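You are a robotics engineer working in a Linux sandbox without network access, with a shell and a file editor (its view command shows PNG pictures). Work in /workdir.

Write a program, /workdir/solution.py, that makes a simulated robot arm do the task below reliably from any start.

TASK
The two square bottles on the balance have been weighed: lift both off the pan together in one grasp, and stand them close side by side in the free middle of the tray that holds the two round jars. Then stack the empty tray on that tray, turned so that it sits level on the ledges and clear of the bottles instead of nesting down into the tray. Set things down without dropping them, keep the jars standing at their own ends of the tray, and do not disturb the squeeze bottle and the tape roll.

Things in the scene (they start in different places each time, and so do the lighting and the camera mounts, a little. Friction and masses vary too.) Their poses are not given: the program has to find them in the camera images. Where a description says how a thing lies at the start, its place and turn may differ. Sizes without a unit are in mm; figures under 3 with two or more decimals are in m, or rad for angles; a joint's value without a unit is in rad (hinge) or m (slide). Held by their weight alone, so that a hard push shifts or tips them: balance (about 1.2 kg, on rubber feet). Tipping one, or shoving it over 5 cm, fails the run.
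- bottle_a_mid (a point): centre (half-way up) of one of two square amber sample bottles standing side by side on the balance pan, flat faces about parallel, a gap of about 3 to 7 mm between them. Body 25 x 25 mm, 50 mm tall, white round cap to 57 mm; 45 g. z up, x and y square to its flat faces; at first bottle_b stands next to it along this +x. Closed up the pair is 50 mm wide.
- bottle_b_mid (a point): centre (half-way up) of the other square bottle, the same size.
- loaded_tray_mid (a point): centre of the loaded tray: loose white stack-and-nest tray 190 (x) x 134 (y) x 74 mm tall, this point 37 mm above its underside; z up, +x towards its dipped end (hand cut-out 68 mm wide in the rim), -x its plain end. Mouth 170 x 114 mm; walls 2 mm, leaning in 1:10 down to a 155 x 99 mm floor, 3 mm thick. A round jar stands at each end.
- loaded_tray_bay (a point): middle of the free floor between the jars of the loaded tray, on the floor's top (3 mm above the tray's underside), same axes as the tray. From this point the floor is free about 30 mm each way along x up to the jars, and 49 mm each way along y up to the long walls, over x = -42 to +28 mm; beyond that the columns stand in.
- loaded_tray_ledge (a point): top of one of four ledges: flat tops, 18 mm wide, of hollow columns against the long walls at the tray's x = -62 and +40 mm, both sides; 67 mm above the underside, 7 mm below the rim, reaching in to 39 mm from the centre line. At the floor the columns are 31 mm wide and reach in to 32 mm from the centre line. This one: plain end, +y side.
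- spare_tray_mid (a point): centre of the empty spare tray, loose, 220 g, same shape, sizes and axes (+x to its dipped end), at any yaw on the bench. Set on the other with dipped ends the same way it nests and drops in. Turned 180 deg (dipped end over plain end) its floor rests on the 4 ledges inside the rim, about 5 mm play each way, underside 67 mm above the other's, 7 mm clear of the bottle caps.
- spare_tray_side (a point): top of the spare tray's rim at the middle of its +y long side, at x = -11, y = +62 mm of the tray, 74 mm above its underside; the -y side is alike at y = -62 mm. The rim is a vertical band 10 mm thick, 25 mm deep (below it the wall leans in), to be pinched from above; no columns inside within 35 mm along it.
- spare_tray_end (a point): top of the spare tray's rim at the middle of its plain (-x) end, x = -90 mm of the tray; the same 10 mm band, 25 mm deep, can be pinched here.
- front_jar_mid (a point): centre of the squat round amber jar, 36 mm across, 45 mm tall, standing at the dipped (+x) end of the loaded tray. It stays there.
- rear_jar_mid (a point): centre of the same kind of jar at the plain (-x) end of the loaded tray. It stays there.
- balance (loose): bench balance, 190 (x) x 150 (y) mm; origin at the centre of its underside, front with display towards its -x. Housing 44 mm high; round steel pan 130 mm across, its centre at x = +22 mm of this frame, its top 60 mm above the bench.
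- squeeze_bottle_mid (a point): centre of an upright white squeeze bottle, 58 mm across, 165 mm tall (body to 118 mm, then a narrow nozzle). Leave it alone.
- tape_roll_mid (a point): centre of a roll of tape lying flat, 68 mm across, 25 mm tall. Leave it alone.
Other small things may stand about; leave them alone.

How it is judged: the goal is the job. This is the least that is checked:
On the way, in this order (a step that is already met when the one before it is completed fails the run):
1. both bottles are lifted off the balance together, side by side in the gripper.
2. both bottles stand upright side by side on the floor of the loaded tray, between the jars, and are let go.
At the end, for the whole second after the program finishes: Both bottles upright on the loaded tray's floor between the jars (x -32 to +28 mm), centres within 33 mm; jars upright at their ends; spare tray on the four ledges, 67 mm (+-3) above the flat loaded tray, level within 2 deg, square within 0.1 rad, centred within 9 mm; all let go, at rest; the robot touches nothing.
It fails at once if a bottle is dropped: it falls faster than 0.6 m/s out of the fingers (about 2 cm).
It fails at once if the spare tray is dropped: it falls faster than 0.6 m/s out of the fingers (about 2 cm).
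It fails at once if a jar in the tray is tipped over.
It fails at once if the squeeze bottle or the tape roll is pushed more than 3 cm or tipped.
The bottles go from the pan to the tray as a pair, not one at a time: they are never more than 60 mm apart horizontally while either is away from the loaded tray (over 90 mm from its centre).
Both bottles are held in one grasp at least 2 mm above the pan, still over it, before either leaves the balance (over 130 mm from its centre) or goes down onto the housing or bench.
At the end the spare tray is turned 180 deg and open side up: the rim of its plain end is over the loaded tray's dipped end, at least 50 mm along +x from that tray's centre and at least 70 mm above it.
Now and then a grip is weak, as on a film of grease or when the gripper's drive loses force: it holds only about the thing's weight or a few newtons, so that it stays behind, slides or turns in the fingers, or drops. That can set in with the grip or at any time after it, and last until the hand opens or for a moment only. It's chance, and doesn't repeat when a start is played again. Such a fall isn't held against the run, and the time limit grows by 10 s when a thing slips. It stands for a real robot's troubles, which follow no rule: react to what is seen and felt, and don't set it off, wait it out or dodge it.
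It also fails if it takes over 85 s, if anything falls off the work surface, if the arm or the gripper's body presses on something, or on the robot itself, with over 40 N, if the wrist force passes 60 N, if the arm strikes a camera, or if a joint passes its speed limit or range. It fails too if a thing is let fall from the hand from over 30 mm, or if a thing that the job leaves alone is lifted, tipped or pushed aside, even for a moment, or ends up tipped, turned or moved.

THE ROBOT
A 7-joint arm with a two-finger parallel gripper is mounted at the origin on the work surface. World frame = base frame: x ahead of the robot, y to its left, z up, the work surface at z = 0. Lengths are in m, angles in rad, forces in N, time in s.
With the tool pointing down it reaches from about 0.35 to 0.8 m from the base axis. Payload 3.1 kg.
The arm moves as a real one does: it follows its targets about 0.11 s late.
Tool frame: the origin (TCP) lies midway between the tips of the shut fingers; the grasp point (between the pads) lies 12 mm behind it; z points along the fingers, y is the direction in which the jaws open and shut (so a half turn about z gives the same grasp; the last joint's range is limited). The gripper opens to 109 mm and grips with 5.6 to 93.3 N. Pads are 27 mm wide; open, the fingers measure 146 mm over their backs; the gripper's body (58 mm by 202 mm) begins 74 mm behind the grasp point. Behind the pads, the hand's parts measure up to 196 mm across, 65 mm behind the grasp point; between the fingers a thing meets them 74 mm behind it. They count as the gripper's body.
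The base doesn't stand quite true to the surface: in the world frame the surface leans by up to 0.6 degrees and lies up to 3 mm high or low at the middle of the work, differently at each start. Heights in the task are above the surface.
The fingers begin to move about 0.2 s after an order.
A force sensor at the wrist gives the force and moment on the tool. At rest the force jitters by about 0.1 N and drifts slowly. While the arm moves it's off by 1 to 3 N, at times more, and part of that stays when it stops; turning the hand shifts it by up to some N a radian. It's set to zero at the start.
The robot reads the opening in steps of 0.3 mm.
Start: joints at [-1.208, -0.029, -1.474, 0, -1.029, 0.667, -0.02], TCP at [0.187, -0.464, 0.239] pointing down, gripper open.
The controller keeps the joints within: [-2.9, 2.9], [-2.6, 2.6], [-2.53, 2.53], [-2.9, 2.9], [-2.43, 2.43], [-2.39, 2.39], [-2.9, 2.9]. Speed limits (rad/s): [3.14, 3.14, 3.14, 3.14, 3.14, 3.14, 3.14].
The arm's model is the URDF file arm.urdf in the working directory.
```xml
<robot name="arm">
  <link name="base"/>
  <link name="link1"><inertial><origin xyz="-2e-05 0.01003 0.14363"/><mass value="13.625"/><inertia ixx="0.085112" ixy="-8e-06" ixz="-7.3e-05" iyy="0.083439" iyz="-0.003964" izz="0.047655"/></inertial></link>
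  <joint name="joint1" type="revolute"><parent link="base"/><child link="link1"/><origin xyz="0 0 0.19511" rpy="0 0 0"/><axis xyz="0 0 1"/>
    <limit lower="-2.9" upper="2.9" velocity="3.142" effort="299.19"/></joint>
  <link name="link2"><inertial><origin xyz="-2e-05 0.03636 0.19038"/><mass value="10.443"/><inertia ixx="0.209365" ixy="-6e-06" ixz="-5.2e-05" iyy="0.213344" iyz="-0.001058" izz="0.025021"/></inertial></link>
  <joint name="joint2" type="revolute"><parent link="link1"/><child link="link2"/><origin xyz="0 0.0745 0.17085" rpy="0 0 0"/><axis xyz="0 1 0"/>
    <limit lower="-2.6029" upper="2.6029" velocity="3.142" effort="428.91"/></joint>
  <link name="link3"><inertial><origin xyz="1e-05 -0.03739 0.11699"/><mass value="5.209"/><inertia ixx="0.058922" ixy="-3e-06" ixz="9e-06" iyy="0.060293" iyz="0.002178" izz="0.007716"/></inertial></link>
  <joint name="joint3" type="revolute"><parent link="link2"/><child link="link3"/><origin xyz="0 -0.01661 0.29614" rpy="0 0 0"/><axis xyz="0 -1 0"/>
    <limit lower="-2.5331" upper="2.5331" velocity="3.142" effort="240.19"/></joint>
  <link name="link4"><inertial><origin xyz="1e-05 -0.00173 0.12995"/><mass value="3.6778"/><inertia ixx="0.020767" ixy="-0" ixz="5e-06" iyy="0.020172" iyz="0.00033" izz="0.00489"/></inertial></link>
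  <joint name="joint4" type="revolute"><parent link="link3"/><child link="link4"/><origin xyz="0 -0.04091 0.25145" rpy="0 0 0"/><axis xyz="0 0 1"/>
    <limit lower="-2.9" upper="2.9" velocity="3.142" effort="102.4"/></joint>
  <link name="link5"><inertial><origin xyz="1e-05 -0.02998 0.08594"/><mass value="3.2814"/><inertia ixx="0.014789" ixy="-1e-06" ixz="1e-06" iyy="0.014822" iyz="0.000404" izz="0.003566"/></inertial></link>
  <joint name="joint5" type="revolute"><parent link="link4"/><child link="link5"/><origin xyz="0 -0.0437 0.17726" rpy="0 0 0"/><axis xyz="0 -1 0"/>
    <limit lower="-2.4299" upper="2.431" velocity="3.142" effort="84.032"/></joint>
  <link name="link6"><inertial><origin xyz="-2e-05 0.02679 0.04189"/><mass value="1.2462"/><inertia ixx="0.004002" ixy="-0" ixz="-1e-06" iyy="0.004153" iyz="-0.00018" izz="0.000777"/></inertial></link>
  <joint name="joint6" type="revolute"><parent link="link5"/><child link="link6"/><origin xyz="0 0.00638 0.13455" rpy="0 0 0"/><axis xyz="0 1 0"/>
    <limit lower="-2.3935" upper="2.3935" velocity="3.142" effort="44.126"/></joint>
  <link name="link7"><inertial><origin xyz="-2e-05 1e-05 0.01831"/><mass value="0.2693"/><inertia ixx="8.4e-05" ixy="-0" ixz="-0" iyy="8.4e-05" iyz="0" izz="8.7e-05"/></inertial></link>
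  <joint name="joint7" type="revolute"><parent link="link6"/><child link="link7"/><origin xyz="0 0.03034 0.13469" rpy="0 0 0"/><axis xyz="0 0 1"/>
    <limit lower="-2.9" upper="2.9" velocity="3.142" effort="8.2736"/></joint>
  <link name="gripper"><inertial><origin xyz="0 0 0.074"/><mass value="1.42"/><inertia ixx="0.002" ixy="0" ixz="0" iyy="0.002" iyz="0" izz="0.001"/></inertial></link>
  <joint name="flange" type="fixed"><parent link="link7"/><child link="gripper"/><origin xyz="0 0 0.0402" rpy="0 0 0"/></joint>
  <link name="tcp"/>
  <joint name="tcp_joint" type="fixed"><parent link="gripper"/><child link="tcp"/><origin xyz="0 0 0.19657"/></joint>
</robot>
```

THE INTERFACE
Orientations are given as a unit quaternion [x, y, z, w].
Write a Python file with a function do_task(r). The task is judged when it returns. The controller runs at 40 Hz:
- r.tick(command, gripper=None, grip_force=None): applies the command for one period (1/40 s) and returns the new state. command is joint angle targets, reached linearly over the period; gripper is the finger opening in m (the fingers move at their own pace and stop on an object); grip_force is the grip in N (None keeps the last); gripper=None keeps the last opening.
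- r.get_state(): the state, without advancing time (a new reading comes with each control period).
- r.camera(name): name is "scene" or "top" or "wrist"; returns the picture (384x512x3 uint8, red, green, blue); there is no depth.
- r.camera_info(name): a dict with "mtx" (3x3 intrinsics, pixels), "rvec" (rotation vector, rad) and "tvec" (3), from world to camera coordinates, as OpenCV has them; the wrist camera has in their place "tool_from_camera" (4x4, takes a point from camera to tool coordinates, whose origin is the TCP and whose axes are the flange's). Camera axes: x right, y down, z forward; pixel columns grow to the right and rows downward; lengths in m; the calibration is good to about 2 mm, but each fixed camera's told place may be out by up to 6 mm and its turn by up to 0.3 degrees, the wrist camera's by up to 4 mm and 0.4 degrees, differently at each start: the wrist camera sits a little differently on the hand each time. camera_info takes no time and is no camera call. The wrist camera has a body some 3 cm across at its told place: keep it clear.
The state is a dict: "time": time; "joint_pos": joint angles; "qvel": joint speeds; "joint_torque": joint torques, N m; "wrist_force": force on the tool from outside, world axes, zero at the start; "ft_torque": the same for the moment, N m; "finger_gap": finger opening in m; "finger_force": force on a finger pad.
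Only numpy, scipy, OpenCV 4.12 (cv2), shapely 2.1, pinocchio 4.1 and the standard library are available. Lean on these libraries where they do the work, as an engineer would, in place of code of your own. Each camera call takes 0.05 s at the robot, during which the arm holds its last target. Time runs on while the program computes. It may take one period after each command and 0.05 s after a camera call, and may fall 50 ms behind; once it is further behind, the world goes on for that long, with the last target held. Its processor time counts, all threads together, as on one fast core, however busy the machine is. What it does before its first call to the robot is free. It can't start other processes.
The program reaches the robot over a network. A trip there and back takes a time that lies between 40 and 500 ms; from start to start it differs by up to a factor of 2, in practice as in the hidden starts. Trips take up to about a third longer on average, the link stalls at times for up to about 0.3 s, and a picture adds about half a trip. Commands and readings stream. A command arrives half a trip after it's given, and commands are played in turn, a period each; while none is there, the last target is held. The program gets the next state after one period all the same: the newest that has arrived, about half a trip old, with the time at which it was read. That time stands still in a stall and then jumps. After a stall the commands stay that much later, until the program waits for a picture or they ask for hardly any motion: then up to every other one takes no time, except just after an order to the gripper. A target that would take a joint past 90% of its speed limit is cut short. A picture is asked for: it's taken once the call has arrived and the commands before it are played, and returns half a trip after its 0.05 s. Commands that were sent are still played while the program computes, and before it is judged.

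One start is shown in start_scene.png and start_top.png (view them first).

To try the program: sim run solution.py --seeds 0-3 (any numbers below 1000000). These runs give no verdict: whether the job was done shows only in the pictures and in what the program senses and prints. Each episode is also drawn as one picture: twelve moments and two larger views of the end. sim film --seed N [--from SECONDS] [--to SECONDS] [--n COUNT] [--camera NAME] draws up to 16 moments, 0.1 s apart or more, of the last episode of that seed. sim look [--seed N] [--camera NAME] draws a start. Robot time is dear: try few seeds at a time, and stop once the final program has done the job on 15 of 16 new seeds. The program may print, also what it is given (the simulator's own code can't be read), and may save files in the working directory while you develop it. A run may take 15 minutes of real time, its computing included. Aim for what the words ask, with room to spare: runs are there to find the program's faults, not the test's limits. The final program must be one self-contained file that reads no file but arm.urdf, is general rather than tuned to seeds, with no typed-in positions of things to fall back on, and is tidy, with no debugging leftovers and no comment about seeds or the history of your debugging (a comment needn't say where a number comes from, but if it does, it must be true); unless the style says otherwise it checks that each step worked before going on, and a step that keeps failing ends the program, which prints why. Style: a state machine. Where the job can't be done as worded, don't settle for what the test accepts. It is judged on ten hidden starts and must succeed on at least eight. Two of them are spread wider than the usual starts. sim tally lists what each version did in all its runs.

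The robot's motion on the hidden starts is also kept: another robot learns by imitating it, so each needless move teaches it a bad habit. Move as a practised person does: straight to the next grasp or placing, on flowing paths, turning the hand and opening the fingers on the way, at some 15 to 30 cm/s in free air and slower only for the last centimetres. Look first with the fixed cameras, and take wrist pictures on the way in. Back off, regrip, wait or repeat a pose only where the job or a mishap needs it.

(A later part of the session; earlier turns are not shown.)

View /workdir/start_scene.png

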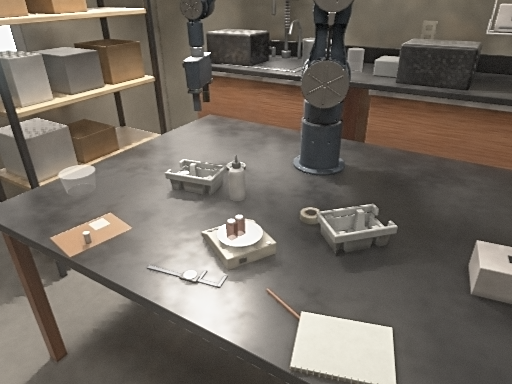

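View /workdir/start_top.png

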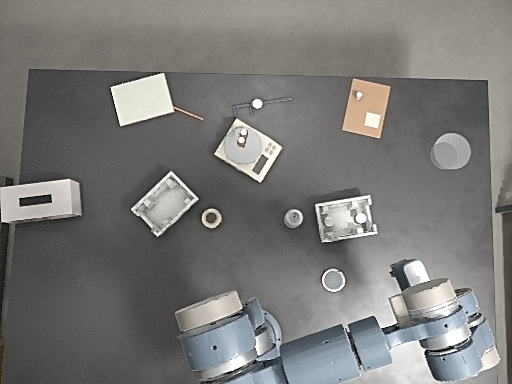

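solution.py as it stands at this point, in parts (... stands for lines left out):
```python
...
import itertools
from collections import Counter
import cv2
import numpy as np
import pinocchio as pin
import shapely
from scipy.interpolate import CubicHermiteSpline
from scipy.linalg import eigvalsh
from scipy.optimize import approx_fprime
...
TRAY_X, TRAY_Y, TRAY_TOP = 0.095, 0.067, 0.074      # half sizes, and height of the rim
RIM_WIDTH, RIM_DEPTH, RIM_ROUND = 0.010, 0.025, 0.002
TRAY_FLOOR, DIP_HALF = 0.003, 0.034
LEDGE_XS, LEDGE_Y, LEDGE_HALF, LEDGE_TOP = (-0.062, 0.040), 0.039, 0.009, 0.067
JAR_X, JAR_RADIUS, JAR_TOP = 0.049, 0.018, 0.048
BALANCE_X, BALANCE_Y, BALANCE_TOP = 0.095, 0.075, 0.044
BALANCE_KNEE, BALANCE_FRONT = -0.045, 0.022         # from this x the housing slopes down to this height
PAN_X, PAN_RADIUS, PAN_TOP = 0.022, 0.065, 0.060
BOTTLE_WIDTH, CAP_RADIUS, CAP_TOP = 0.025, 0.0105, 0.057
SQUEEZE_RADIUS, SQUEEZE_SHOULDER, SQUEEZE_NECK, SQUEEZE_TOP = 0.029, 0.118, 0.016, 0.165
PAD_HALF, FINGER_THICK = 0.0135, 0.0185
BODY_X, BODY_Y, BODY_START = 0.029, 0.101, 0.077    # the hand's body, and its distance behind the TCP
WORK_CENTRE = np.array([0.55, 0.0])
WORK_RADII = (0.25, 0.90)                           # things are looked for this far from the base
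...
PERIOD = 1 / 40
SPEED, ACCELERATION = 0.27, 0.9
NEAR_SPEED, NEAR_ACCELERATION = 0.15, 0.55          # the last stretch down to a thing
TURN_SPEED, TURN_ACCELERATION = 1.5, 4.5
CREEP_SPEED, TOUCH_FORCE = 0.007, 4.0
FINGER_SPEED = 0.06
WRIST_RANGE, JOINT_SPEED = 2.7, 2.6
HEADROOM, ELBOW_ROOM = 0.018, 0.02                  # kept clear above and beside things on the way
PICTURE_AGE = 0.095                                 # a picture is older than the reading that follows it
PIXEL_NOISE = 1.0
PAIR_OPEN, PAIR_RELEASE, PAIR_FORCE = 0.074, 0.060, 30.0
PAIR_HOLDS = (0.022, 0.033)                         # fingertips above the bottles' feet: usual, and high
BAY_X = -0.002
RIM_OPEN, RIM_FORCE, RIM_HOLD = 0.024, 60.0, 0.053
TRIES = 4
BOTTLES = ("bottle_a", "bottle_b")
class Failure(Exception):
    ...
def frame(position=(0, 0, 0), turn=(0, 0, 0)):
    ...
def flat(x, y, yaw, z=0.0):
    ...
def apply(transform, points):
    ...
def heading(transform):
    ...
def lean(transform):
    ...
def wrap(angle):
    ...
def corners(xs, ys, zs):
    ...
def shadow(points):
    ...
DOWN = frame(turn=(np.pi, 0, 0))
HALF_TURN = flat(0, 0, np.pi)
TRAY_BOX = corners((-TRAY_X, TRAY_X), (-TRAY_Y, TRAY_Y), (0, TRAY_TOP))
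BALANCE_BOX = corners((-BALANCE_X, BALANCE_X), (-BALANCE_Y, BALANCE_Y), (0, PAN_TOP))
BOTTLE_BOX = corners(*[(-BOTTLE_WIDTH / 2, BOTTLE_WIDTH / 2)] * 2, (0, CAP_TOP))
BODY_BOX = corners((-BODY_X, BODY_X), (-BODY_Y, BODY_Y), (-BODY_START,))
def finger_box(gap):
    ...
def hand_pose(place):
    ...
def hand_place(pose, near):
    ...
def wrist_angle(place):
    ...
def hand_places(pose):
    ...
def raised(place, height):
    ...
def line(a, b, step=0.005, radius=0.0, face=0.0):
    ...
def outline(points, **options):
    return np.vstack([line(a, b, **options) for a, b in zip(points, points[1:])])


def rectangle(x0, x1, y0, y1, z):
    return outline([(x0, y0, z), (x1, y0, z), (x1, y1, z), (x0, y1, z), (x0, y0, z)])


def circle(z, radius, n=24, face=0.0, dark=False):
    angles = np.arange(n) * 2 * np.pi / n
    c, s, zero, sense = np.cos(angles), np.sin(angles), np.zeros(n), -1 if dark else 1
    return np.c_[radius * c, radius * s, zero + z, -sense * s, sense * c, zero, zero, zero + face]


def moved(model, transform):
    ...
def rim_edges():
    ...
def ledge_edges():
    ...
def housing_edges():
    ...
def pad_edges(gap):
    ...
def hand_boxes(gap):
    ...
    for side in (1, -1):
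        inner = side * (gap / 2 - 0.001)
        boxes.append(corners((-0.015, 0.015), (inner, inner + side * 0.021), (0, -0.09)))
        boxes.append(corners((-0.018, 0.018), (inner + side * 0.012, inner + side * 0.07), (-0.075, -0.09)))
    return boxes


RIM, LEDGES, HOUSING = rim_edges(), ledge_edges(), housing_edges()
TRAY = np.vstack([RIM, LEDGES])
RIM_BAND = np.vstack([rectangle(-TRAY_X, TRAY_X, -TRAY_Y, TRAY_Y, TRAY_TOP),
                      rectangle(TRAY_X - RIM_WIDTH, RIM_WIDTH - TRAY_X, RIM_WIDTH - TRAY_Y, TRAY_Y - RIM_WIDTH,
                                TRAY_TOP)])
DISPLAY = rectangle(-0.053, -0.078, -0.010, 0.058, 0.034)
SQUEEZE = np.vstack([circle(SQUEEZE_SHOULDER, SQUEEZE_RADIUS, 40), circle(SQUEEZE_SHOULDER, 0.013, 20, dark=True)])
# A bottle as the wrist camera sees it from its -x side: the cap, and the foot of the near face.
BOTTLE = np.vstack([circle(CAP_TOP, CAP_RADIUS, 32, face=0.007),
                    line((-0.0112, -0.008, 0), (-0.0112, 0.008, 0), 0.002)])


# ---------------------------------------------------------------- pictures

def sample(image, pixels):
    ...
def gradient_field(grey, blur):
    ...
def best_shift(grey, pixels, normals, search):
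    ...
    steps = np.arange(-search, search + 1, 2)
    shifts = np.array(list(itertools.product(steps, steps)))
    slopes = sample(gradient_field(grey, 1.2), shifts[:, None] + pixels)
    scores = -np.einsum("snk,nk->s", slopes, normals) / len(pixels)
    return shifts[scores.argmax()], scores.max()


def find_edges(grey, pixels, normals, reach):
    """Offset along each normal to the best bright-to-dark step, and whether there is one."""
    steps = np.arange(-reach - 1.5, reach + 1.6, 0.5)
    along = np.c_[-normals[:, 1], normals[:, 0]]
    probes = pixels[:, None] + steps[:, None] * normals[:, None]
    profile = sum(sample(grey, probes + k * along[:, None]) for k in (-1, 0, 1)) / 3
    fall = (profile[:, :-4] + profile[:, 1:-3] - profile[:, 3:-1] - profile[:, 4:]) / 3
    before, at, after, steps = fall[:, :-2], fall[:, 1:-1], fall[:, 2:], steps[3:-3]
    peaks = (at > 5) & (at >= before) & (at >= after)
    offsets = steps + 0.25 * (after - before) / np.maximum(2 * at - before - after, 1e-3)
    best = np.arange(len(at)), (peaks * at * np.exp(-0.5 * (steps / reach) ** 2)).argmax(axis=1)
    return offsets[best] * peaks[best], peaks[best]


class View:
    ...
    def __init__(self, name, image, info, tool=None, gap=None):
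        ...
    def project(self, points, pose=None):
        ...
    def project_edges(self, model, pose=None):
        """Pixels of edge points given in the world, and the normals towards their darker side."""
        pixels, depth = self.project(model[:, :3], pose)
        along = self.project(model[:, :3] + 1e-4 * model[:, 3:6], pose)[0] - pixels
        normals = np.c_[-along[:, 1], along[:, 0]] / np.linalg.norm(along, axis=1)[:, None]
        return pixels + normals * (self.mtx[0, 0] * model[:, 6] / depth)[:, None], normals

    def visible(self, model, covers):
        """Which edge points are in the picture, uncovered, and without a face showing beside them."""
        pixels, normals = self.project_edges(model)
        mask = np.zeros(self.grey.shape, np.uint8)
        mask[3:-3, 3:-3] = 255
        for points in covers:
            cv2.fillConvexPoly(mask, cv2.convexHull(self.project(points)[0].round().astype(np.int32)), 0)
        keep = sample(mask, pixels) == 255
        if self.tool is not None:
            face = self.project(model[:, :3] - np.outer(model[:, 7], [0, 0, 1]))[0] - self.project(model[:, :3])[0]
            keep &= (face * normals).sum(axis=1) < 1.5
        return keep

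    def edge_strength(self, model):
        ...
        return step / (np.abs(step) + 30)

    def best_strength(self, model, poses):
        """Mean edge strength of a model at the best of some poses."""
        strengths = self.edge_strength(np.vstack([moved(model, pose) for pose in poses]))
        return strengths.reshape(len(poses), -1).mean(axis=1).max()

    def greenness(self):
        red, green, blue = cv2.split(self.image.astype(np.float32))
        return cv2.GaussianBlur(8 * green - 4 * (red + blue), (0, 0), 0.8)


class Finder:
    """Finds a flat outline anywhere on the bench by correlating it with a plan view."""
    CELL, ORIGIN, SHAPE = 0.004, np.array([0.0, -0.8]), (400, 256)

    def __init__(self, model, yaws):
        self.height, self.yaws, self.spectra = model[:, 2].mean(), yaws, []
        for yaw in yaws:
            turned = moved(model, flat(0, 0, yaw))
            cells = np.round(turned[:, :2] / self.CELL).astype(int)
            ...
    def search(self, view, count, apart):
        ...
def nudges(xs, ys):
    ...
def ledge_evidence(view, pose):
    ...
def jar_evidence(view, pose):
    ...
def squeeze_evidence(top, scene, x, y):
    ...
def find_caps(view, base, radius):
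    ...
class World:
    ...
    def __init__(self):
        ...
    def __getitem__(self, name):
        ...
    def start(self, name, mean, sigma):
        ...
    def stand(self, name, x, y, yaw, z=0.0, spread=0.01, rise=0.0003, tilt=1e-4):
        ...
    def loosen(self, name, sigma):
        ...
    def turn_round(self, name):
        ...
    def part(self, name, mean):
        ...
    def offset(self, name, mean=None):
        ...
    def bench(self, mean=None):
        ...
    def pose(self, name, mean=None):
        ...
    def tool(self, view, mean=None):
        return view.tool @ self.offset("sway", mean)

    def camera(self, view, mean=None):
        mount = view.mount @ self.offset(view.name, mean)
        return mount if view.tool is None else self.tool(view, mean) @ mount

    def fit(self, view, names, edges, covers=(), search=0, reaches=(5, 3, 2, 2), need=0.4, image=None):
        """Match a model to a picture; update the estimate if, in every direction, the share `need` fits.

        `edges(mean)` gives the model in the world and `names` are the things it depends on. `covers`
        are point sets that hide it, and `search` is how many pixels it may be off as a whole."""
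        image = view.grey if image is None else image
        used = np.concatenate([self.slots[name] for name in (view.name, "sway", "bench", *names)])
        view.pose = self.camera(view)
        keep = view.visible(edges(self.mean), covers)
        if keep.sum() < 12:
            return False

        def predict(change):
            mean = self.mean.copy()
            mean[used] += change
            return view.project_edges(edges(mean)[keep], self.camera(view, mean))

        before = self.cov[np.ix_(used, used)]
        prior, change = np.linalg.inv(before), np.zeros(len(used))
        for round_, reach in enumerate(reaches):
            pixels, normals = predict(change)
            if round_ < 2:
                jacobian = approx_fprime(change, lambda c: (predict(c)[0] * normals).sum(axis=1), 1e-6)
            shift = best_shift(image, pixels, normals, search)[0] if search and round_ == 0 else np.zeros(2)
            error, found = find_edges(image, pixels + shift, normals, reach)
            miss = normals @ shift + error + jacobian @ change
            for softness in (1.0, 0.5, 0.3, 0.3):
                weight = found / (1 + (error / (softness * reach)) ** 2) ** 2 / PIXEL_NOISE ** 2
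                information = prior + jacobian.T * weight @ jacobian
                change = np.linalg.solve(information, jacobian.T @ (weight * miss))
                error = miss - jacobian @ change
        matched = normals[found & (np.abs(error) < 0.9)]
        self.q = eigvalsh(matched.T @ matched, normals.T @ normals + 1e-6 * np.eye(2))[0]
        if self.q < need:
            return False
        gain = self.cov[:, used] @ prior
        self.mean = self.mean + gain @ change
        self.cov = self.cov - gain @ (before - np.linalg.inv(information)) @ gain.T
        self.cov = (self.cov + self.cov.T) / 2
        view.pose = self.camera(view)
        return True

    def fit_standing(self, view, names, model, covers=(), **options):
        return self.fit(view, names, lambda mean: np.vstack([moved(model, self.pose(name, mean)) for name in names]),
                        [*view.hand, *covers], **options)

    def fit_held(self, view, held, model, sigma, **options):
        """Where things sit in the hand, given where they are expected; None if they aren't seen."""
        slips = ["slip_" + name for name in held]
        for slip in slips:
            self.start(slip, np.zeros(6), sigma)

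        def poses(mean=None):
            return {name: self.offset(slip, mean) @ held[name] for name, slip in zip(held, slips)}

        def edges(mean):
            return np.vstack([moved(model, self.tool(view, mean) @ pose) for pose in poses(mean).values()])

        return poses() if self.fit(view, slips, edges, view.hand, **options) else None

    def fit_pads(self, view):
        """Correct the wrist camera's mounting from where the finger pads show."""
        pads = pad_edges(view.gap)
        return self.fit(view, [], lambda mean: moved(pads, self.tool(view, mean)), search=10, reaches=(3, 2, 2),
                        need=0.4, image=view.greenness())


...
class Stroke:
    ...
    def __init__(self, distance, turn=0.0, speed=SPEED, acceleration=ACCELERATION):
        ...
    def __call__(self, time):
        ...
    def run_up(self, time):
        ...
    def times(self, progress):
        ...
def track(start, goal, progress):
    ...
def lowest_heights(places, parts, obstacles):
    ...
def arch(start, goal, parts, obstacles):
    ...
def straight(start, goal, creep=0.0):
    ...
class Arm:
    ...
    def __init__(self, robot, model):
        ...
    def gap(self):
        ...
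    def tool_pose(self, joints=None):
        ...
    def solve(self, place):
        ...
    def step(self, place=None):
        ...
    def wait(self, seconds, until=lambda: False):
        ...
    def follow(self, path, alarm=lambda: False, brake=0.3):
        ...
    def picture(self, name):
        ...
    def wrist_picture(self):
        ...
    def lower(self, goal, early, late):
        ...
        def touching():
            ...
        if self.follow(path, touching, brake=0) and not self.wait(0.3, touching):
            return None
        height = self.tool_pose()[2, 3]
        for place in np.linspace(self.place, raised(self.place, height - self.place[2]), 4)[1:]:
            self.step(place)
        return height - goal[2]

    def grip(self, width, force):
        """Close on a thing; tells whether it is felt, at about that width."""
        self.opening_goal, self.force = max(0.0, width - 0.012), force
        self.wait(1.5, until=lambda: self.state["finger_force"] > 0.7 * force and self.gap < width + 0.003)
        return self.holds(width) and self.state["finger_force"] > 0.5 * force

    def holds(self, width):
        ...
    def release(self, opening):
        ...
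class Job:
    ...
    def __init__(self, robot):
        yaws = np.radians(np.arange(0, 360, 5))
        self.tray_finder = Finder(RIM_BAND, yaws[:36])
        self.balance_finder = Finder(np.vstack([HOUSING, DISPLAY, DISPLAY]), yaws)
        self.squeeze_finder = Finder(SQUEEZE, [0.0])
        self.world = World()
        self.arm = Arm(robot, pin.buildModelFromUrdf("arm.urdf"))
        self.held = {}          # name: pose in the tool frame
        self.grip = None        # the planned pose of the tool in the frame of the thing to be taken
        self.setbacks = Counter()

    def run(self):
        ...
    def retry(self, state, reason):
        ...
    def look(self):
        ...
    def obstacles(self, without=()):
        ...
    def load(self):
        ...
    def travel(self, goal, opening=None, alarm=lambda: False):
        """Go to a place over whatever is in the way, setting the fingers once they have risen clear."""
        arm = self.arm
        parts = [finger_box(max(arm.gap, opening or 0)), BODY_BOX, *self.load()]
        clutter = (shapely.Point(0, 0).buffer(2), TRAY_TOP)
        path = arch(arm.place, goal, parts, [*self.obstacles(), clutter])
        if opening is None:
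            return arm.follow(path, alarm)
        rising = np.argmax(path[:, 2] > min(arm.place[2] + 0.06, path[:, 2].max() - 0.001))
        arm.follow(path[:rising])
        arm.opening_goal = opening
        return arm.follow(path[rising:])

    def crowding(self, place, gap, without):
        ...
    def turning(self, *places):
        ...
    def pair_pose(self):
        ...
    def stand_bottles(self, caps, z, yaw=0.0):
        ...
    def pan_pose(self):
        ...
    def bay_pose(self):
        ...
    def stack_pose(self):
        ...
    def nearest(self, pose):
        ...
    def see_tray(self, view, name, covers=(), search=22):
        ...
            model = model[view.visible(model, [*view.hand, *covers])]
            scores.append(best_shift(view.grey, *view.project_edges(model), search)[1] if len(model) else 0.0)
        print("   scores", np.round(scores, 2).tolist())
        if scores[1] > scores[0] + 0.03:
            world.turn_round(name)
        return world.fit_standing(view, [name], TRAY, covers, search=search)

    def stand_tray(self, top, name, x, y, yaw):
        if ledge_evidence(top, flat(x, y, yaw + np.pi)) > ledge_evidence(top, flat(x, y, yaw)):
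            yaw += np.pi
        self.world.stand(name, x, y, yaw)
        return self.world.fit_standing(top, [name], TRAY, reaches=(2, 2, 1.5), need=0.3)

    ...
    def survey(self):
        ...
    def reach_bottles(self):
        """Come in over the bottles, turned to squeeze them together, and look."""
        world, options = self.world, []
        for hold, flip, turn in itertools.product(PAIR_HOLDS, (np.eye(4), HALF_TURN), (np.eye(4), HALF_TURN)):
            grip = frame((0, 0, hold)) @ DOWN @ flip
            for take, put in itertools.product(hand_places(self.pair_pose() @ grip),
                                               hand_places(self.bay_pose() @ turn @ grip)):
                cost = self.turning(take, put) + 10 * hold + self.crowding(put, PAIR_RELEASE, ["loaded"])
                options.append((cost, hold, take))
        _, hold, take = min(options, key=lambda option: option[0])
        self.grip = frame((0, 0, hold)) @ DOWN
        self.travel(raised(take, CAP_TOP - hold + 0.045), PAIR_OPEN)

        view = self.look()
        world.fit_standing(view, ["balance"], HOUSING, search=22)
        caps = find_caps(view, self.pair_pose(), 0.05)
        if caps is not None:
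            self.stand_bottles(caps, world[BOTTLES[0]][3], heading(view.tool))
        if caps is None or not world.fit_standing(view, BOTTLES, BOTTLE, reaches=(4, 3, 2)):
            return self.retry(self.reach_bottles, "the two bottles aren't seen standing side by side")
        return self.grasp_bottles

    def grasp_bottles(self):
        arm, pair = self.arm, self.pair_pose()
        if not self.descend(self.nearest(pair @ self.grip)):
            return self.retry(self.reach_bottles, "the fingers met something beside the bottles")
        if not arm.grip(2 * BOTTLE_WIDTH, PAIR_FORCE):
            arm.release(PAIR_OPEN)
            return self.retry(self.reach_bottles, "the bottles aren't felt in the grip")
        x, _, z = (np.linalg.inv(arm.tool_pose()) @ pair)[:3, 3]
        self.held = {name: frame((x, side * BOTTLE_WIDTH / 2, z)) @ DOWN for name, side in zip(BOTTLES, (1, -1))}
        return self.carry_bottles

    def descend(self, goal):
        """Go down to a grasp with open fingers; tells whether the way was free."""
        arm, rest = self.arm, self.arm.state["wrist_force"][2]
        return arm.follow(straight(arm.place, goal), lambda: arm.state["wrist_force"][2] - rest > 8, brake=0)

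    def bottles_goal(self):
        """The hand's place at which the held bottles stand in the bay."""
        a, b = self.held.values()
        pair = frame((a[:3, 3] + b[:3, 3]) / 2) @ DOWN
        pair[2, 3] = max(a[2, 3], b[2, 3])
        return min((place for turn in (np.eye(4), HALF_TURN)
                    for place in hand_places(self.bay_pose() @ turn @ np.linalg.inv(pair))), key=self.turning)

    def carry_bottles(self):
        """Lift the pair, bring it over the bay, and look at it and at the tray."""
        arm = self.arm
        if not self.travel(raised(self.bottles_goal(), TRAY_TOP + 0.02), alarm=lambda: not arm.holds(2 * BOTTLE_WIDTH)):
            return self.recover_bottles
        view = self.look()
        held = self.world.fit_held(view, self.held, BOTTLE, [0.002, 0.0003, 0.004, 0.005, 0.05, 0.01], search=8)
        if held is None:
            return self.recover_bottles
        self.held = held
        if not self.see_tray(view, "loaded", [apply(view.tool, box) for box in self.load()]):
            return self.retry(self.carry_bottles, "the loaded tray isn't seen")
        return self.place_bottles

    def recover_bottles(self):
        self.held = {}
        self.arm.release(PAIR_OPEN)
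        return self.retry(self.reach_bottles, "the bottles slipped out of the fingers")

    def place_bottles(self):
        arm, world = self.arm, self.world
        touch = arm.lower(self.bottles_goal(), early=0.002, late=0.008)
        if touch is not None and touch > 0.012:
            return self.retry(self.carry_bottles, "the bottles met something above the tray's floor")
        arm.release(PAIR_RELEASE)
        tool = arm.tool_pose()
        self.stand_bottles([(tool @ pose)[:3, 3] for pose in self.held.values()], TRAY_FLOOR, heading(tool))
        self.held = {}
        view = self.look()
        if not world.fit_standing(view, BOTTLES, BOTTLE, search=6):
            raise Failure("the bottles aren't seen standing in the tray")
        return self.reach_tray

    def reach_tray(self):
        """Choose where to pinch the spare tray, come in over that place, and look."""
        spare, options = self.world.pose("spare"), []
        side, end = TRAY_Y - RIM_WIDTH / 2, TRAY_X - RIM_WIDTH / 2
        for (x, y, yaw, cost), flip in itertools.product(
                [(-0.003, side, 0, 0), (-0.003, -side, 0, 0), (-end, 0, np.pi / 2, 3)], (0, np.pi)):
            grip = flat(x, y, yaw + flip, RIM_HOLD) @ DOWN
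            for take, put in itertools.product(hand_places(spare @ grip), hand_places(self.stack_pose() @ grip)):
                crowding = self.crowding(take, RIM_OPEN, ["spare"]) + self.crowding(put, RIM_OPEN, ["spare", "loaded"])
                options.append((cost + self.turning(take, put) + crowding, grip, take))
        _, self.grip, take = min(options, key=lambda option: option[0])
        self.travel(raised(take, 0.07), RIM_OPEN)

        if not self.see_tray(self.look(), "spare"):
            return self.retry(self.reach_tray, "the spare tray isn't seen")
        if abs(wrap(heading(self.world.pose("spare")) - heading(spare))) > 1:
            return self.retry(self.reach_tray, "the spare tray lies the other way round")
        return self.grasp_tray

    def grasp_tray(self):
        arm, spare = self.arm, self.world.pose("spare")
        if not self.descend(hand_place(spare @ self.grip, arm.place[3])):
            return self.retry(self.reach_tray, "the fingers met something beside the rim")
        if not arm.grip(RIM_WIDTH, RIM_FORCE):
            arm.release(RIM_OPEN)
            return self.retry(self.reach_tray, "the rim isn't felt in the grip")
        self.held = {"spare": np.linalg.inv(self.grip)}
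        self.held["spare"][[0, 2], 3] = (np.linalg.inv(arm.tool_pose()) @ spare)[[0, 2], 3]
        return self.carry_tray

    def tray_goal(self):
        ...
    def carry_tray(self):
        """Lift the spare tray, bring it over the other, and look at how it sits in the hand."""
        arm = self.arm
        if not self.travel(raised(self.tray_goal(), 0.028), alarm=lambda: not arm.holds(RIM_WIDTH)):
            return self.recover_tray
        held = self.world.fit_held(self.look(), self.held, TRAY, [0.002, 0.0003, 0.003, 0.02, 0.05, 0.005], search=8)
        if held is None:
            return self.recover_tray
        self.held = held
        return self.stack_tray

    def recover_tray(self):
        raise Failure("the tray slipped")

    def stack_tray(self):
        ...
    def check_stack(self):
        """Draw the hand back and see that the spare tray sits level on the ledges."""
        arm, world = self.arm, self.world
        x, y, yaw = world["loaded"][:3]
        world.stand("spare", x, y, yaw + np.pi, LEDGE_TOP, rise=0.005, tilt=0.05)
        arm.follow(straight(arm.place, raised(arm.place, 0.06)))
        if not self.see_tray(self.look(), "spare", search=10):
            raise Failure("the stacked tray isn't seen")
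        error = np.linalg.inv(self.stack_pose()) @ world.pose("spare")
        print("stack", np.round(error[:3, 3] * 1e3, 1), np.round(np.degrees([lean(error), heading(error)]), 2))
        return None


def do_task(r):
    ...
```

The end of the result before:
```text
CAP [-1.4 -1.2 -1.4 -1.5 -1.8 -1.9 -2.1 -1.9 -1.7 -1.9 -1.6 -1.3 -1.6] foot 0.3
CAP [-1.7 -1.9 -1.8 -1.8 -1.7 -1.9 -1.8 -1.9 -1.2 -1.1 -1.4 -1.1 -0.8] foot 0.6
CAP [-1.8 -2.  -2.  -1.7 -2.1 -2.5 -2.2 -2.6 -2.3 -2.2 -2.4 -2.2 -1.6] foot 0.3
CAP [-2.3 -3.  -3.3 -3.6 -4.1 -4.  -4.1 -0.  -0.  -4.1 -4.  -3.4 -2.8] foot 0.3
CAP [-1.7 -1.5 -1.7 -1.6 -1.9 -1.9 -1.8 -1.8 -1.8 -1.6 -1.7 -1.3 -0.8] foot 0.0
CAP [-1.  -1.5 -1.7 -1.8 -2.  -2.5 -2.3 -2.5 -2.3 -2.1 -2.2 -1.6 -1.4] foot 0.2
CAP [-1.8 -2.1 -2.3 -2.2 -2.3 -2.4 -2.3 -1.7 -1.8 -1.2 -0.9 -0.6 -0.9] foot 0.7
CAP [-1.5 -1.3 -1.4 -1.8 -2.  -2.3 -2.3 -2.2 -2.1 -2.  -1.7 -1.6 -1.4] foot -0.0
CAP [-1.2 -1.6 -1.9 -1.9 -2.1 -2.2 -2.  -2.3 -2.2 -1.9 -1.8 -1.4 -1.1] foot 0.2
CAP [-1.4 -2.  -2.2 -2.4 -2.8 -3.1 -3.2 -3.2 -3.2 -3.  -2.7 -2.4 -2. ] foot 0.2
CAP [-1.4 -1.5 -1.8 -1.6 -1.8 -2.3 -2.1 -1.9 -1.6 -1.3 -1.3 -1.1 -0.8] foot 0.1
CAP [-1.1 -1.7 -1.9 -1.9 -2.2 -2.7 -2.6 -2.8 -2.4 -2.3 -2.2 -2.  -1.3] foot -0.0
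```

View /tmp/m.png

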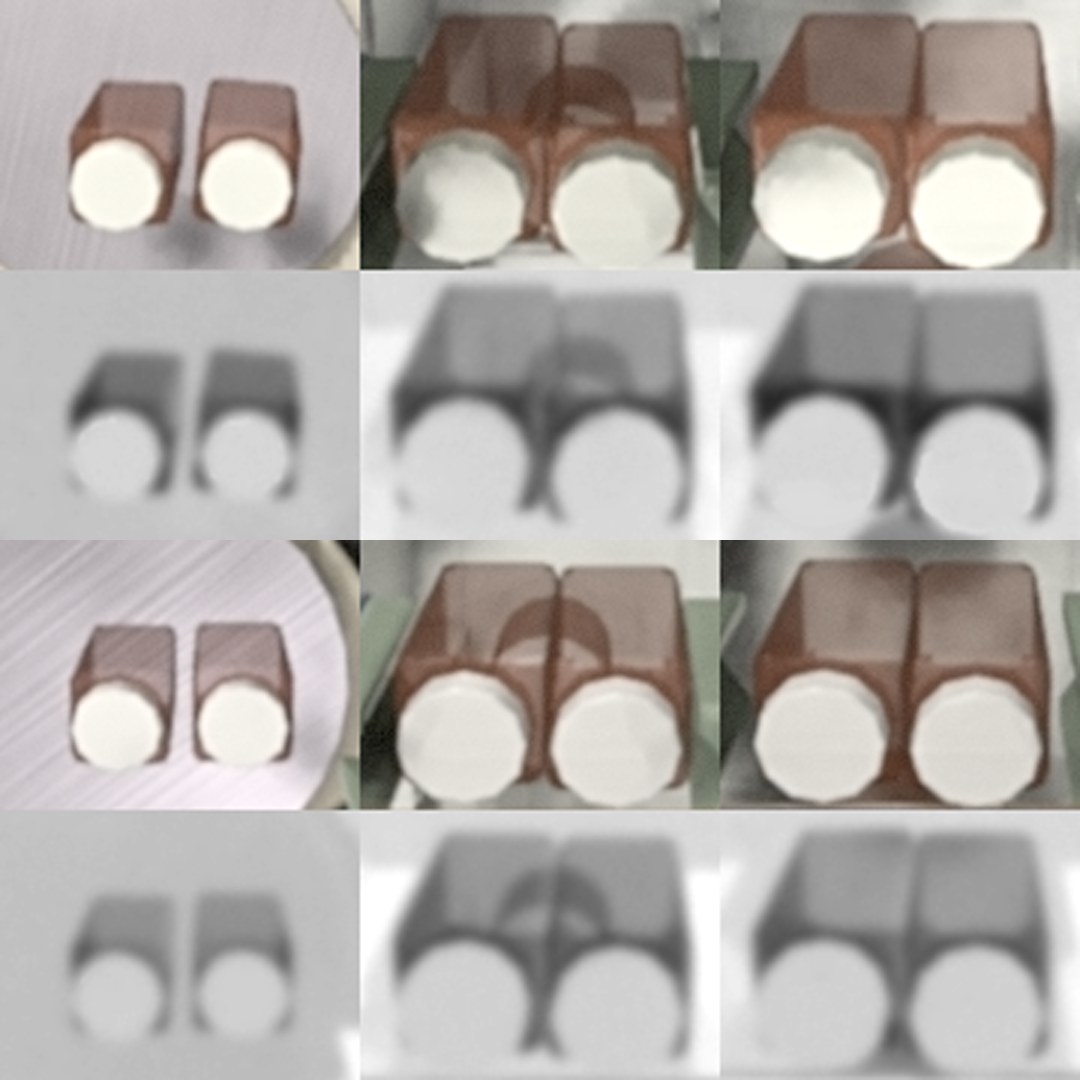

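```bash
cd /workdir; cat > dev/ed.py <<'E'
s=open('/workdir/solution.py').read()
def rep(a,b):
    global s
    assert s.count(a)==1,(s.count(a),a)
    s=s.replace(a,b)
def between(a,b,new):
    global s
    i=s.index(a); j=s.index(b,i); s=s[:i]+new+s[j:]
def save(): open('/workdir/solution.py','w').write(s)
E
python - <<'E'
import sys; sys.path.insert(0,'dev')
from ed import *
between("# A bottle as the wrist","\n\n# ------",'''# A bottle seen from its -x side, against its own amber: the cap's lower rim and the near face's foot.
BOTTLE = np.vstack([circle(0.052, 0.0101, 32)[8:25], line((-0.0113, -0.008, 0), (-0.0113, 0.008, 0), 0.0015)])
''')
rep("def circle(z, radius, n=24, face=0.0, dark=False):","def circle(z, radius, n=24, dark=False):")
rep("zero, zero, zero + face]","zero, zero, zero]")
between("    def greenness","\n\nclass Finder",'''    def greenness(self):
        """An image in which the finger pads are bright, however they are lit."""
        red, green, blue = cv2.split(self.image.astype(np.float32))
        return cv2.GaussianBlur(8 * green - 4 * (red + blue), (0, 0), 0.8)

    def paleness(self):
        """An image in which amber glass is dark, however it is lit."""
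        red, green, _ = cv2.split(self.image.astype(np.float32))
        return cv2.GaussianBlur(np.minimum(4 * (green - red), 10), (0, 0), 0.6)
''')
between("    def visible(","        if self.tool is not None:\n            face",'''    def uncovered(self, covers):
        """Mask of the picture outside the outlines of some point sets."""
        mask = np.zeros(self.grey.shape, np.uint8)
        mask[3:-3, 3:-3] = 255
        for points in covers:
            cv2.fillConvexPoly(mask, cv2.convexHull(self.project(points)[0].round().astype(np.int32)), 0)
        return mask

    def visible(self, model, covers):
        """Which edge points are in the picture, uncovered, and without a face showing beside them."""
        pixels, normals = self.project_edges(model)
        keep = sample(self.uncovered(covers), pixels) == 255
''')
rep('''    def greenness(self):''','''    def match_scores(self, image, model, poses):
        """How well a model lies on an image's edges, the hand's left out, at each of many poses."""
        field = gradient_field(image, 1.2) * (self.uncovered(self.hand) > 0)[..., None]
        pixels, normals = self.project_edges(np.vstack([moved(model, pose) for pose in poses]))
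        slopes = sample(field, pixels.reshape(len(poses), -1, 2))
        return -(slopes * normals.reshape(slopes.shape)).sum(axis=2).mean(axis=1)

    def greenness(self):''')
between("    def fit_held","    def fit_pads",'''    def fit_held(self, view, held, model, image):
        """How things sit in the hand, which they may have slid or turned in; None if they aren't seen."""
        slips, tool = ["slip_" + name for name in held], self.tool(view)
        slides, turns = corners(np.arange(0, 0.025, 0.002), np.arange(-10, 11) * 0.04, [0]).T[:2]
        moves = [frame((0, 0, -0.01), (0, turn, 0)) @ frame((0, 0, 0.01 + slide)) for slide, turn in zip(slides, turns)]
        likely = {}
        for slip, (name, pose) in zip(slips, held.items()):
            scores = view.match_scores(image, model, [tool @ move @ pose for move in moves])
            likely[name] = moves[np.argmax(scores * (1 - 8 * slides - 0.5 * np.abs(turns)))] @ pose
            self.start(slip, np.zeros(6), [0.001, 0.0003, 0.0015, 0.008, 0.02, 0.005])

        def poses(mean=None):
            return {name: self.offset(slip, mean) @ likely[name] for name, slip in zip(held, slips)}

        def edges(mean):
            return np.vstack([moved(model, self.tool(view, mean) @ pose) for pose in poses(mean).values()])

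        return poses() if self.fit(view, slips, edges, view.hand, reaches=(4, 3, 2), image=image) else None

''')
between('        caps = find_caps(view, self.pair_pose(), 0.05)','            return self.retry(self.reach_bottles, "the two','''        if not self.see_bottles(view):
''')
rep('''    def stand_tray(''','''    def see_bottles(self, view):
        """Refine the standing bottles' places from a wrist picture."""
        world, image = self.world, view.paleness()
        for name in BOTTLES:
            world.mean[world.slots[name][2]] = heading(view.tool)
        if world.fit_standing(view, BOTTLES, BOTTLE, search=10, image=image):
            return True
        caps = find_caps(view, self.pair_pose(), 0.06)
        if caps is None:
            return False
        self.stand_bottles(caps, world[BOTTLES[0]][3], heading(view.tool))
        return world.fit_standing(view, BOTTLES, BOTTLE, image=image)

    def stand_tray(''')
between("        held = self.world.fit_held(view, self.held, BOTTLE","        if not self.see_tray(view, \"loaded\"",'''        held = self.world.fit_held(view, self.held, BOTTLE, view.paleness())
        print("   held", held and [(np.round(p[:3, 3] * 1e3, 1).tolist(), round(lean(p), 3)) for p in held.values()])
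        self.held = held or self.held
''')
rep("        if not world.fit_standing(view, BOTTLES, BOTTLE, search=6):","        if not self.see_bottles(view):")
between("        held = self.world.fit_held(self.look()","        return self.stack_tray",'''        view = self.look()
        held = self.world.fit_held(view, self.held, TRAY, view.grey)
        print("   held", held and [(np.round((p-self.held["spare"])[:3, 3] * 1e3, 1).tolist(), round(lean(p), 3)) for p in held.values()])
        self.held = held or self.held
''')
rep('''        self.held = {}
        self.arm.release(PAIR_OPEN)
        return self.retry(self.reach_bottles, "the bottles slipped out of the fingers")''','''        self.arm.wait(1.0); self.look()
        raise Failure("the bottles slipped")''')
rep('''        raise Failure("the tray slipped")''','''        self.arm.wait(1.0); self.look()
        raise Failure("the tray slipped")''')
# grasp: close while arriving
between("    def grip(self, width","    def holds",'''    def grasp(self, goal, width, force):
        """Go down to a goal and close on a thing; tells whether it is felt there, at about that width."""
        rest, opening = self.state["wrist_force"][2], self.opening_goal
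        path, closing = straight(self.place, goal), round(0.2 / PERIOD)
        if self.follow(path[:-closing], lambda: self.state["wrist_force"][2] - rest > 3 * TOUCH_FORCE, brake=0):
            self.opening_goal, self.force = max(0.0, width - 0.012), force
            self.follow(path[-closing:])
            if self.wait(1.2, until=lambda: self.holds(width) and self.state["finger_force"] > 0.7 * force):
                return True
            self.release(opening)
        return False

''')
between("        if not self.descend(self.nearest","            return self.retry(self.reach_bottles, \"the bottles aren't felt",'''        if not arm.grasp(self.nearest(pair @ self.grip), 2 * BOTTLE_WIDTH, PAIR_FORCE):
''')
between("    def descend(","    def bottles_goal","")
between("        if not self.descend(hand_place","            return self.retry(self.reach_tray, \"the rim isn't",'''        if not arm.grasp(hand_place(spare @ self.grip, arm.place[3]), RIM_WIDTH, RIM_FORCE):
''')
save()
E
python dev/replay.py 1 | grep -v '\[\] ok'; python dev/replay.py 2 | grep -v '\[\] ok'
```

```text
survey
reach_bottles
   1 ['balance'] ok=True n=84 q=0.96 22ms [555.4 354.2 119.    0.    0.   -0. ] bench [ 1.2  2.6 -3.1]
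   1 ('bottle_a', 'bottle_b') ok=True n=56 q=0.78 21ms [  586.    330.4 -2857.1    60.      0.     -0. ] [  574.9   358.7 -2776.3    60.      0.     -0. ] bench [ 1.8  0.3 -1. ]
grasp_bottles
carry_bottles
   2 ['slip_bottle_a', 'slip_bottle_b'] ok=True n=48 q=1.00 13ms [-0.2  0.   0.1  0.4  2.4 -0. ] [ 0.1 -0.1  0.2 -2.5  9.7 -0.1] bench [ 1.7  0.  -1.1]
   held [([1.0, 12.5, 26.7], np.float64(0.002)), ([1.3, -12.5, 22.7], np.float64(0.01))]
   scores [0.41, 0.31]
   2 ['loaded'] ok=True n=92 q=0.84 19ms [ 603.  -203.7 1810.7   -0.1    0.     0. ] bench [-0.   4.6 -0.2]
place_bottles
   3 ('bottle_a', 'bottle_b') ok=True n=52 q=0.94 15ms [ 616.9 -203.6 1809.2    3.     0.    -0. ] [ 592.1 -207.9 1809.1    3.     0.    -0. ] bench [-0.7  6.6  0.3]
reach_tray
   scores [0.45, 0.28]
   4 ['spare'] ok=True n=92 q=0.72 16ms [484.7  38.3 883.6  -0.   -0.   -0. ] bench [-0.8  6.7 -0.9]
grasp_tray
carry_tray
   5 ['slip_spare'] ok=False n=21 q=-0.00 6ms [0. 0. 0. 0. 0. 0.] bench [-0.9  6.7 -0.9]
   held None
stack_tray
check_stack
   scores [0.48, 0.24]
   6 ['spare'] ok=True n=72 q=0.80 12ms [ 604.7 -204.1 4952.6   68.4    4.4   -6.5] bench [-0.8  6.6 -1. ]
stack [0.6 1.5 1.3] [ 0.5 -0. ]
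survey
reach_bottles
   1 ['balance'] ok=True n=108 q=0.98 13ms [ 444.3 -301.9 6082.4   -0.    -0.    -0. ] bench [-1.1  1.6 -4.7]
   1 ('bottle_a', 'bottle_b') ok=True n=56 q=0.94 13ms [  472.6  -302.9 -2432.7    60.     -0.     -0. ] [  492.8  -325.  -2442.2    60.     -0.      0. ] bench [-1.1  2.3 -3.7]
grasp_bottles
carry_bottles
   2 ['slip_bottle_a', 'slip_bottle_b'] ok=True n=48 q=1.00 10ms [ 0.1 -0.1  0.2 -1.2  9.8 -0.1] [ 0.1 -0.1  0.  -2.6  8.3 -0.1] bench [-1.   2.3 -3.8]
   held [([1.1, 12.5, 24.4], np.float64(0.01)), ([1.1, -12.5, 22.3], np.float64(0.009))]
   scores [0.56, 0.39]
   2 ['loaded'] ok=True n=78 q=0.92 17ms [ 607.1   13.6 1761.2    0.    -0.    -0. ] bench [-0.8  3.  -4. ]
place_bottles
   3 ('bottle_a', 'bottle_b') ok=True n=56 q=1.00 13ms [  596.8     9.4 -1373.4     3.     -0.     -0. ] [  621.3    13.4 -1373.2     3.     -0.      0. ] bench [-1.   2.2 -4.3]
reach_tray
   scores [0.46, 0.35]
   4 ['spare'] ok=True n=95 q=0.83 15ms [ 391.8  380.1 4277.     0.2   -0.     0. ] bench [-0.   8.6  0.9]
grasp_tray
carry_tray
   5 ['slip_spare'] ok=True n=37 q=0.76 6ms [ 0.3 -0.1  0.  -1.   3.7  1.3] bench [-0.   8.6  0.8]
   held [([-2.2, -0.1, 2.0], np.float64(0.036))]
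stack_tray
check_stack
   scores [0.56, 0.46]
   6 ['spare'] ok=True n=118 q=0.72 13ms [ 607.8   15.7 4905.9   68.1   13.3    5.2] bench [-0.   8.6  0.7]
stack [-0.5  1.9  1.1] [0.8 0.1]
```

```bash
cd /workdir; python dev/replay.py 1 >/dev/null; cp /tmp/m.png /tmp/a.png; python dev/replay.py 2 >/dev/null; python -c "
import cv2,numpy as np
cv2.imwrite('/tmp/m.png',np.vstack([cv2.imread(f)[960:] for f in ('/tmp/a.png','/tmp/m.png')]))"
```

View /tmp/m.png

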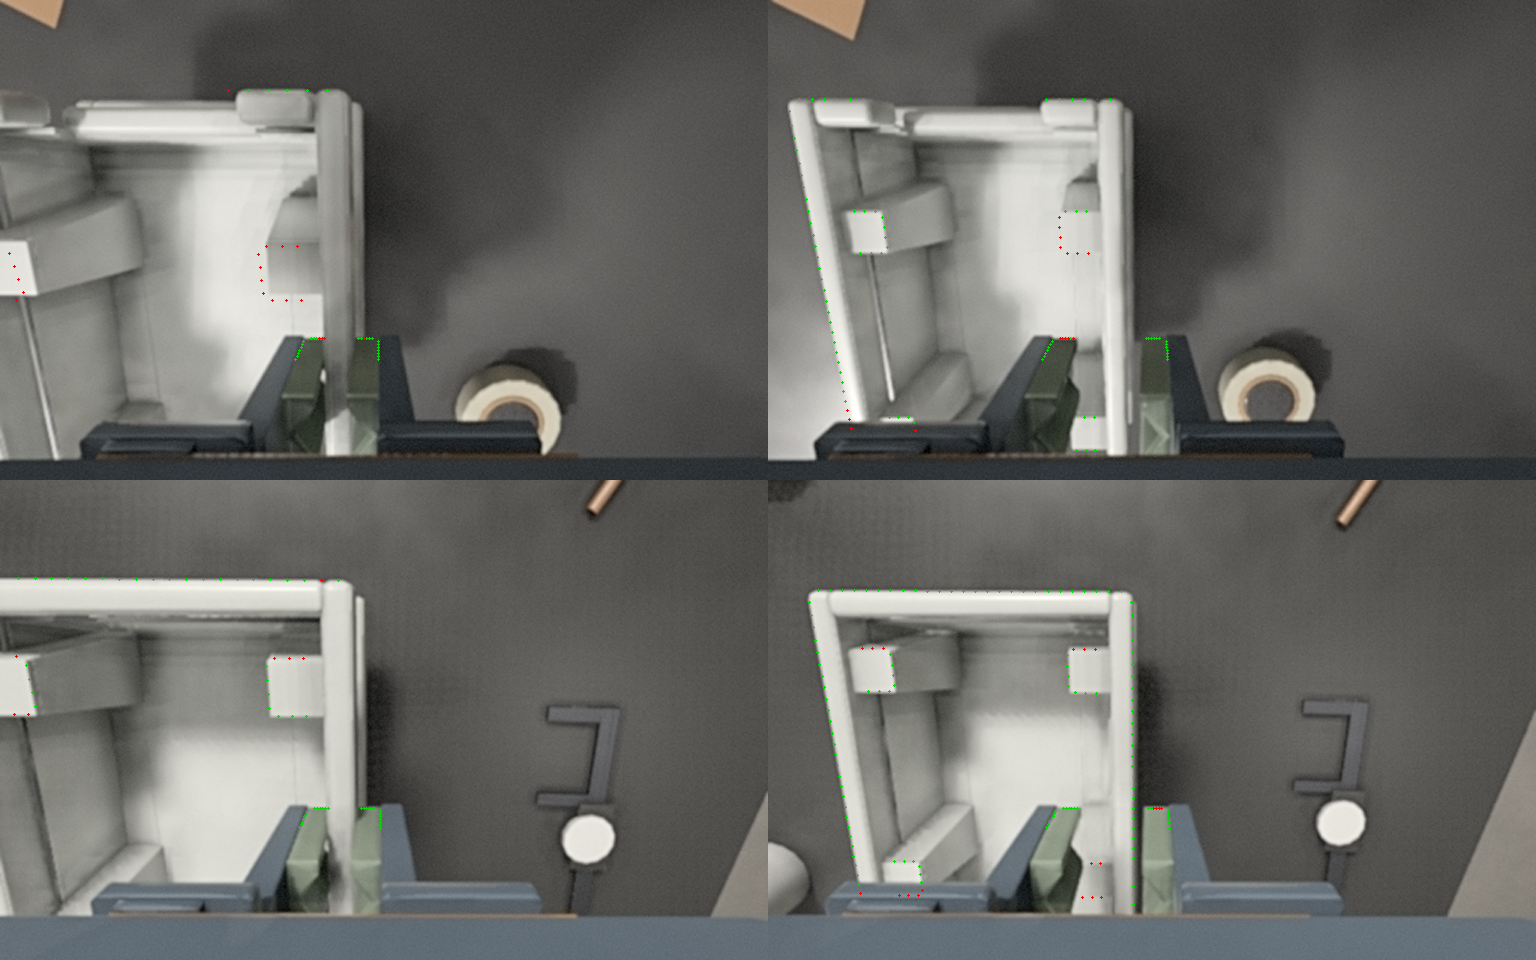

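```bash
cd /workdir; python - <<'E'
import sys; sys.path.insert(0,'dev')
from ed import *
rep('''def find_edges(grey, pixels, normals, reach):
    """Offset along each normal to the best bright-to-dark step, and whether there is one."""''','''def find_edges(grey, pixels, normals, reach, either=False):
    """Offset along each normal to the best bright-to-dark step (or `either` way), and whether there is one."""''')
rep("    before, at, after, steps =","    fall = np.abs(fall) if either else fall\n    before, at, after, steps =")
rep("need=0.4, image=None):","need=0.4, image=None,\n            either=False):")
rep("pixels + shift, normals, reach)","pixels + shift, normals, reach, either)")
rep("return -(slopes * normals.reshape(slopes.shape)).sum(axis=2).mean(axis=1)","return np.abs((slopes * normals.reshape(slopes.shape)).sum(axis=2)).mean(axis=1)")
between("        slides, turns = corners","        def poses(",'''        moves = [frame((0, 0, -0.01), (0, turn, 0)) @ frame((0, 0, 0.01 + slide))
                 for slide, turn in itertools.product(np.arange(0, 0.025, 0.002), np.arange(-10, 11) * 0.04)]
        likely = {}
        for slip, (name, pose) in zip(slips, held.items()):
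            stayed, *scores = view.match_scores(image, model, [tool @ move @ pose for move in (np.eye(4), *moves)])
            print("   stay", round(stayed, 2), round(max(scores), 2))
            likely[name] = moves[np.argmax(scores)] @ pose if max(scores) > 1.35 * stayed else pose
            self.start(slip, np.zeros(6), [0.0007, 0.0003, 0.0015, 0.005, 0.012, 0.004])

''')
rep("reaches=(4, 3, 2), image=image) else None","reaches=(3, 2, 2), image=image, either=True) else None")
rep('''        x, _, z = (np.linalg.inv(arm.tool_pose()) @ pair)[:3, 3]
        self.held = {name: frame((x, side * BOTTLE_WIDTH / 2, z)) @ DOWN for name, side in zip(BOTTLES, (1, -1))}
''','''        feet = apply(np.linalg.inv(arm.tool_pose()), [self.world.pose(name)[:3, 3] for name in BOTTLES])
        feet[:, 1] = np.sign(feet[:, 1] - feet[::-1, 1]) * BOTTLE_WIDTH / 2
        self.held = {name: frame(foot) @ DOWN for name, foot in zip(BOTTLES, feet)}
''')
rep('''        arm, pair = self.arm, self.pair_pose()
        if not arm.grasp(self.nearest(pair @ self.grip)''','''        arm = self.arm
        if not arm.grasp(self.nearest(self.pair_pose() @ self.grip)''')
rep('''            grip = flat(x, y, yaw + flip, RIM_HOLD) @ DOWN
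''','''            grip = flat(x, y, yaw + flip, RIM_HOLD) @ DOWN
            blind = np.linalg.inv(grip)[1, 3] > 0       # the camera would be outside the rim and see little
''')
rep("options.append((cost + self.turning","options.append((cost + blind + self.turning")
rep('''        if not self.see_bottles(view):
            raise''','''        world.loosen("loaded", [0.001, 0.001, 0.005, 0, 0, 0])
        self.see_tray(view, "loaded", [apply(world.pose(name), BOTTLE_BOX) for name in BOTTLES], search=8)
        if not self.see_bottles(view):
            raise''')
rep('''print("stack", np.round(error[:3, 3] * 1e3, 1)''','''print("stack", np.round((apply(error, [0, 0, .074]) - [0, 0, .074]) * 1e3, 1)''')
rep("HOUSING = rim_edges(), ledge_edges(), housing_edges()\nTRAY = np.vstack([RIM, LEDGES])\n","HOUSING = rim_edges(), ledge_edges(), housing_edges()\nTRAY = np.vstack([RIM, LEDGES])\n")
save()
s=open('dev/replay.py').read()
s=s.replace("p,nn,2);","p,nn,2,k.get('either',False));")
open('dev/replay.py','w').write(s)
E
for n in 1 2; do python dev/replay.py $n | grep -v '\[\] ok'; done
```

```text
survey
reach_bottles
   1 ['balance'] ok=True n=84 q=0.96 13ms [555.4 354.2 119.    0.    0.   -0. ] bench [ 1.2  2.6 -3.1]
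   1 ('bottle_a', 'bottle_b') ok=True n=56 q=0.78 16ms [  586.    330.4 -2857.1    60.      0.     -0. ] [  574.9   358.7 -2776.3    60.      0.     -0. ] bench [ 1.8  0.3 -1. ]
grasp_bottles
carry_bottles
   stay 0.51 0.51
   stay 0.28 0.43
   2 ['slip_bottle_a', 'slip_bottle_b'] ok=True n=48 q=1.00 8ms [ 0.1 -0.1  0.2 -1.2  7.8 -0.1] [-0.1  0.   0.2  0.3  1.8  0. ] bench [ 1.7  0.1 -1.3]
   held [([1.3, -12.6, 22.7], np.float64(0.008)), ([1.0, 12.5, 26.8], np.float64(0.002))]
   scores [0.41, 0.3]
   2 ['loaded'] ok=True n=92 q=0.84 16ms [ 603.1 -203.7 1810.7   -0.     0.     0. ] bench [-0.   4.6 -0.4]
place_bottles
   scores [0.43, 0.34]
   3 ['loaded'] ok=True n=82 q=0.78 13ms [ 603.2 -204.4 1808.2   -0.1    0.     0. ] bench [-0.4  5.1 -0.3]
   3 ('bottle_a', 'bottle_b') ok=True n=52 q=0.94 16ms [ 592.2 -208.1 1809.8    3.     0.    -0. ] [ 616.9 -203.8 1809.6    3.     0.    -0. ] bench [-0.4  5.6 -0.1]
reach_tray
   scores [0.44, 0.28]
   4 ['spare'] ok=True n=93 q=0.72 14ms [484.8  38.1 883.8  -0.   -0.   -0. ] bench [-0.5  5.6 -1.6]
grasp_tray
carry_tray
   stay 0.07 0.08
   5 ['slip_spare'] ok=True n=23 q=0.49 6ms [ 0.9 -0.1  0.7 -0.5 -2.2 -1.1] bench [-0.4  5.6 -1.6]
   held [([0.9, -0.0, 0.7], np.float64(0.002))]
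stack_tray
check_stack
   scores [0.46, 0.24]
   6 ['spare'] ok=True n=72 q=0.80 12ms [ 604.8 -204.2 4952.4   67.8    3.9   -5.7] bench [-0.4  5.6 -1.6]
stack [-0.2  1.3  0.7] [0.4 0.1]
survey
reach_bottles
   1 ['balance'] ok=True n=108 q=0.98 14ms [ 444.3 -301.9 6082.4   -0.    -0.    -0. ] bench [-1.1  1.6 -4.7]
   1 ('bottle_a', 'bottle_b') ok=True n=56 q=0.94 15ms [  472.6  -302.9 -2432.7    60.     -0.     -0. ] [  492.8  -325.  -2442.2    60.     -0.      0. ] bench [-1.1  2.3 -3.7]
grasp_bottles
carry_bottles
   stay 0.36 0.41
   stay 0.48 0.48
   2 ['slip_bottle_a', 'slip_bottle_b'] ok=True n=48 q=1.00 13ms [-0.3 -0.1  1.2 -0.9  9.6  0. ] [ 0.2 -0.1 -0.1 -1.1  6.5 -0. ] bench [-0.9  2.2 -4. ]
   held [([0.8, 12.4, 23.4], np.float64(0.01)), ([1.0, -12.6, 22.2], np.float64(0.007))]
   scores [0.56, 0.39]
   2 ['loaded'] ok=True n=77 q=0.92 20ms [ 607.1   13.7 1761.4    0.    -0.    -0. ] bench [-0.6  3.  -4.1]
place_bottles
   scores [0.54, 0.35]
   3 ['loaded'] ok=True n=68 q=0.67 13ms [ 607.    13.5 1759.5    0.    -0.    -0. ] bench [-0.4  4.5 -3.7]
   3 ('bottle_a', 'bottle_b') ok=True n=56 q=0.97 13ms [  596.9     9.8 -1377.4     3.     -0.     -0. ] [  621.3    13.7 -1373.4     3.     -0.     -0. ] bench [-0.4  3.7 -4.2]
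reach_tray
   scores [0.47, 0.39]
   4 ['spare'] ok=True n=95 q=0.83 22ms [ 391.9  380.1 4277.     0.2   -0.    -0. ] bench [0.1 8.8 0.7]
grasp_tray
carry_tray
   stay 0.04 0.06
   5 ['slip_spare'] ok=False n=96 q=0.03 7ms [0. 0. 0. 0. 0. 0.] bench [0.1 8.8 0.7]
   held None
stack_tray
check_stack
   scores [0.57, 0.47]
   6 ['spare'] ok=True n=118 q=0.72 17ms [ 607.9   15.6 4905.9   68.1   13.2    4.3] bench [0.  8.8 0.6]
stack [-1.3  0.5  1.2] [0.8 0.2]
```

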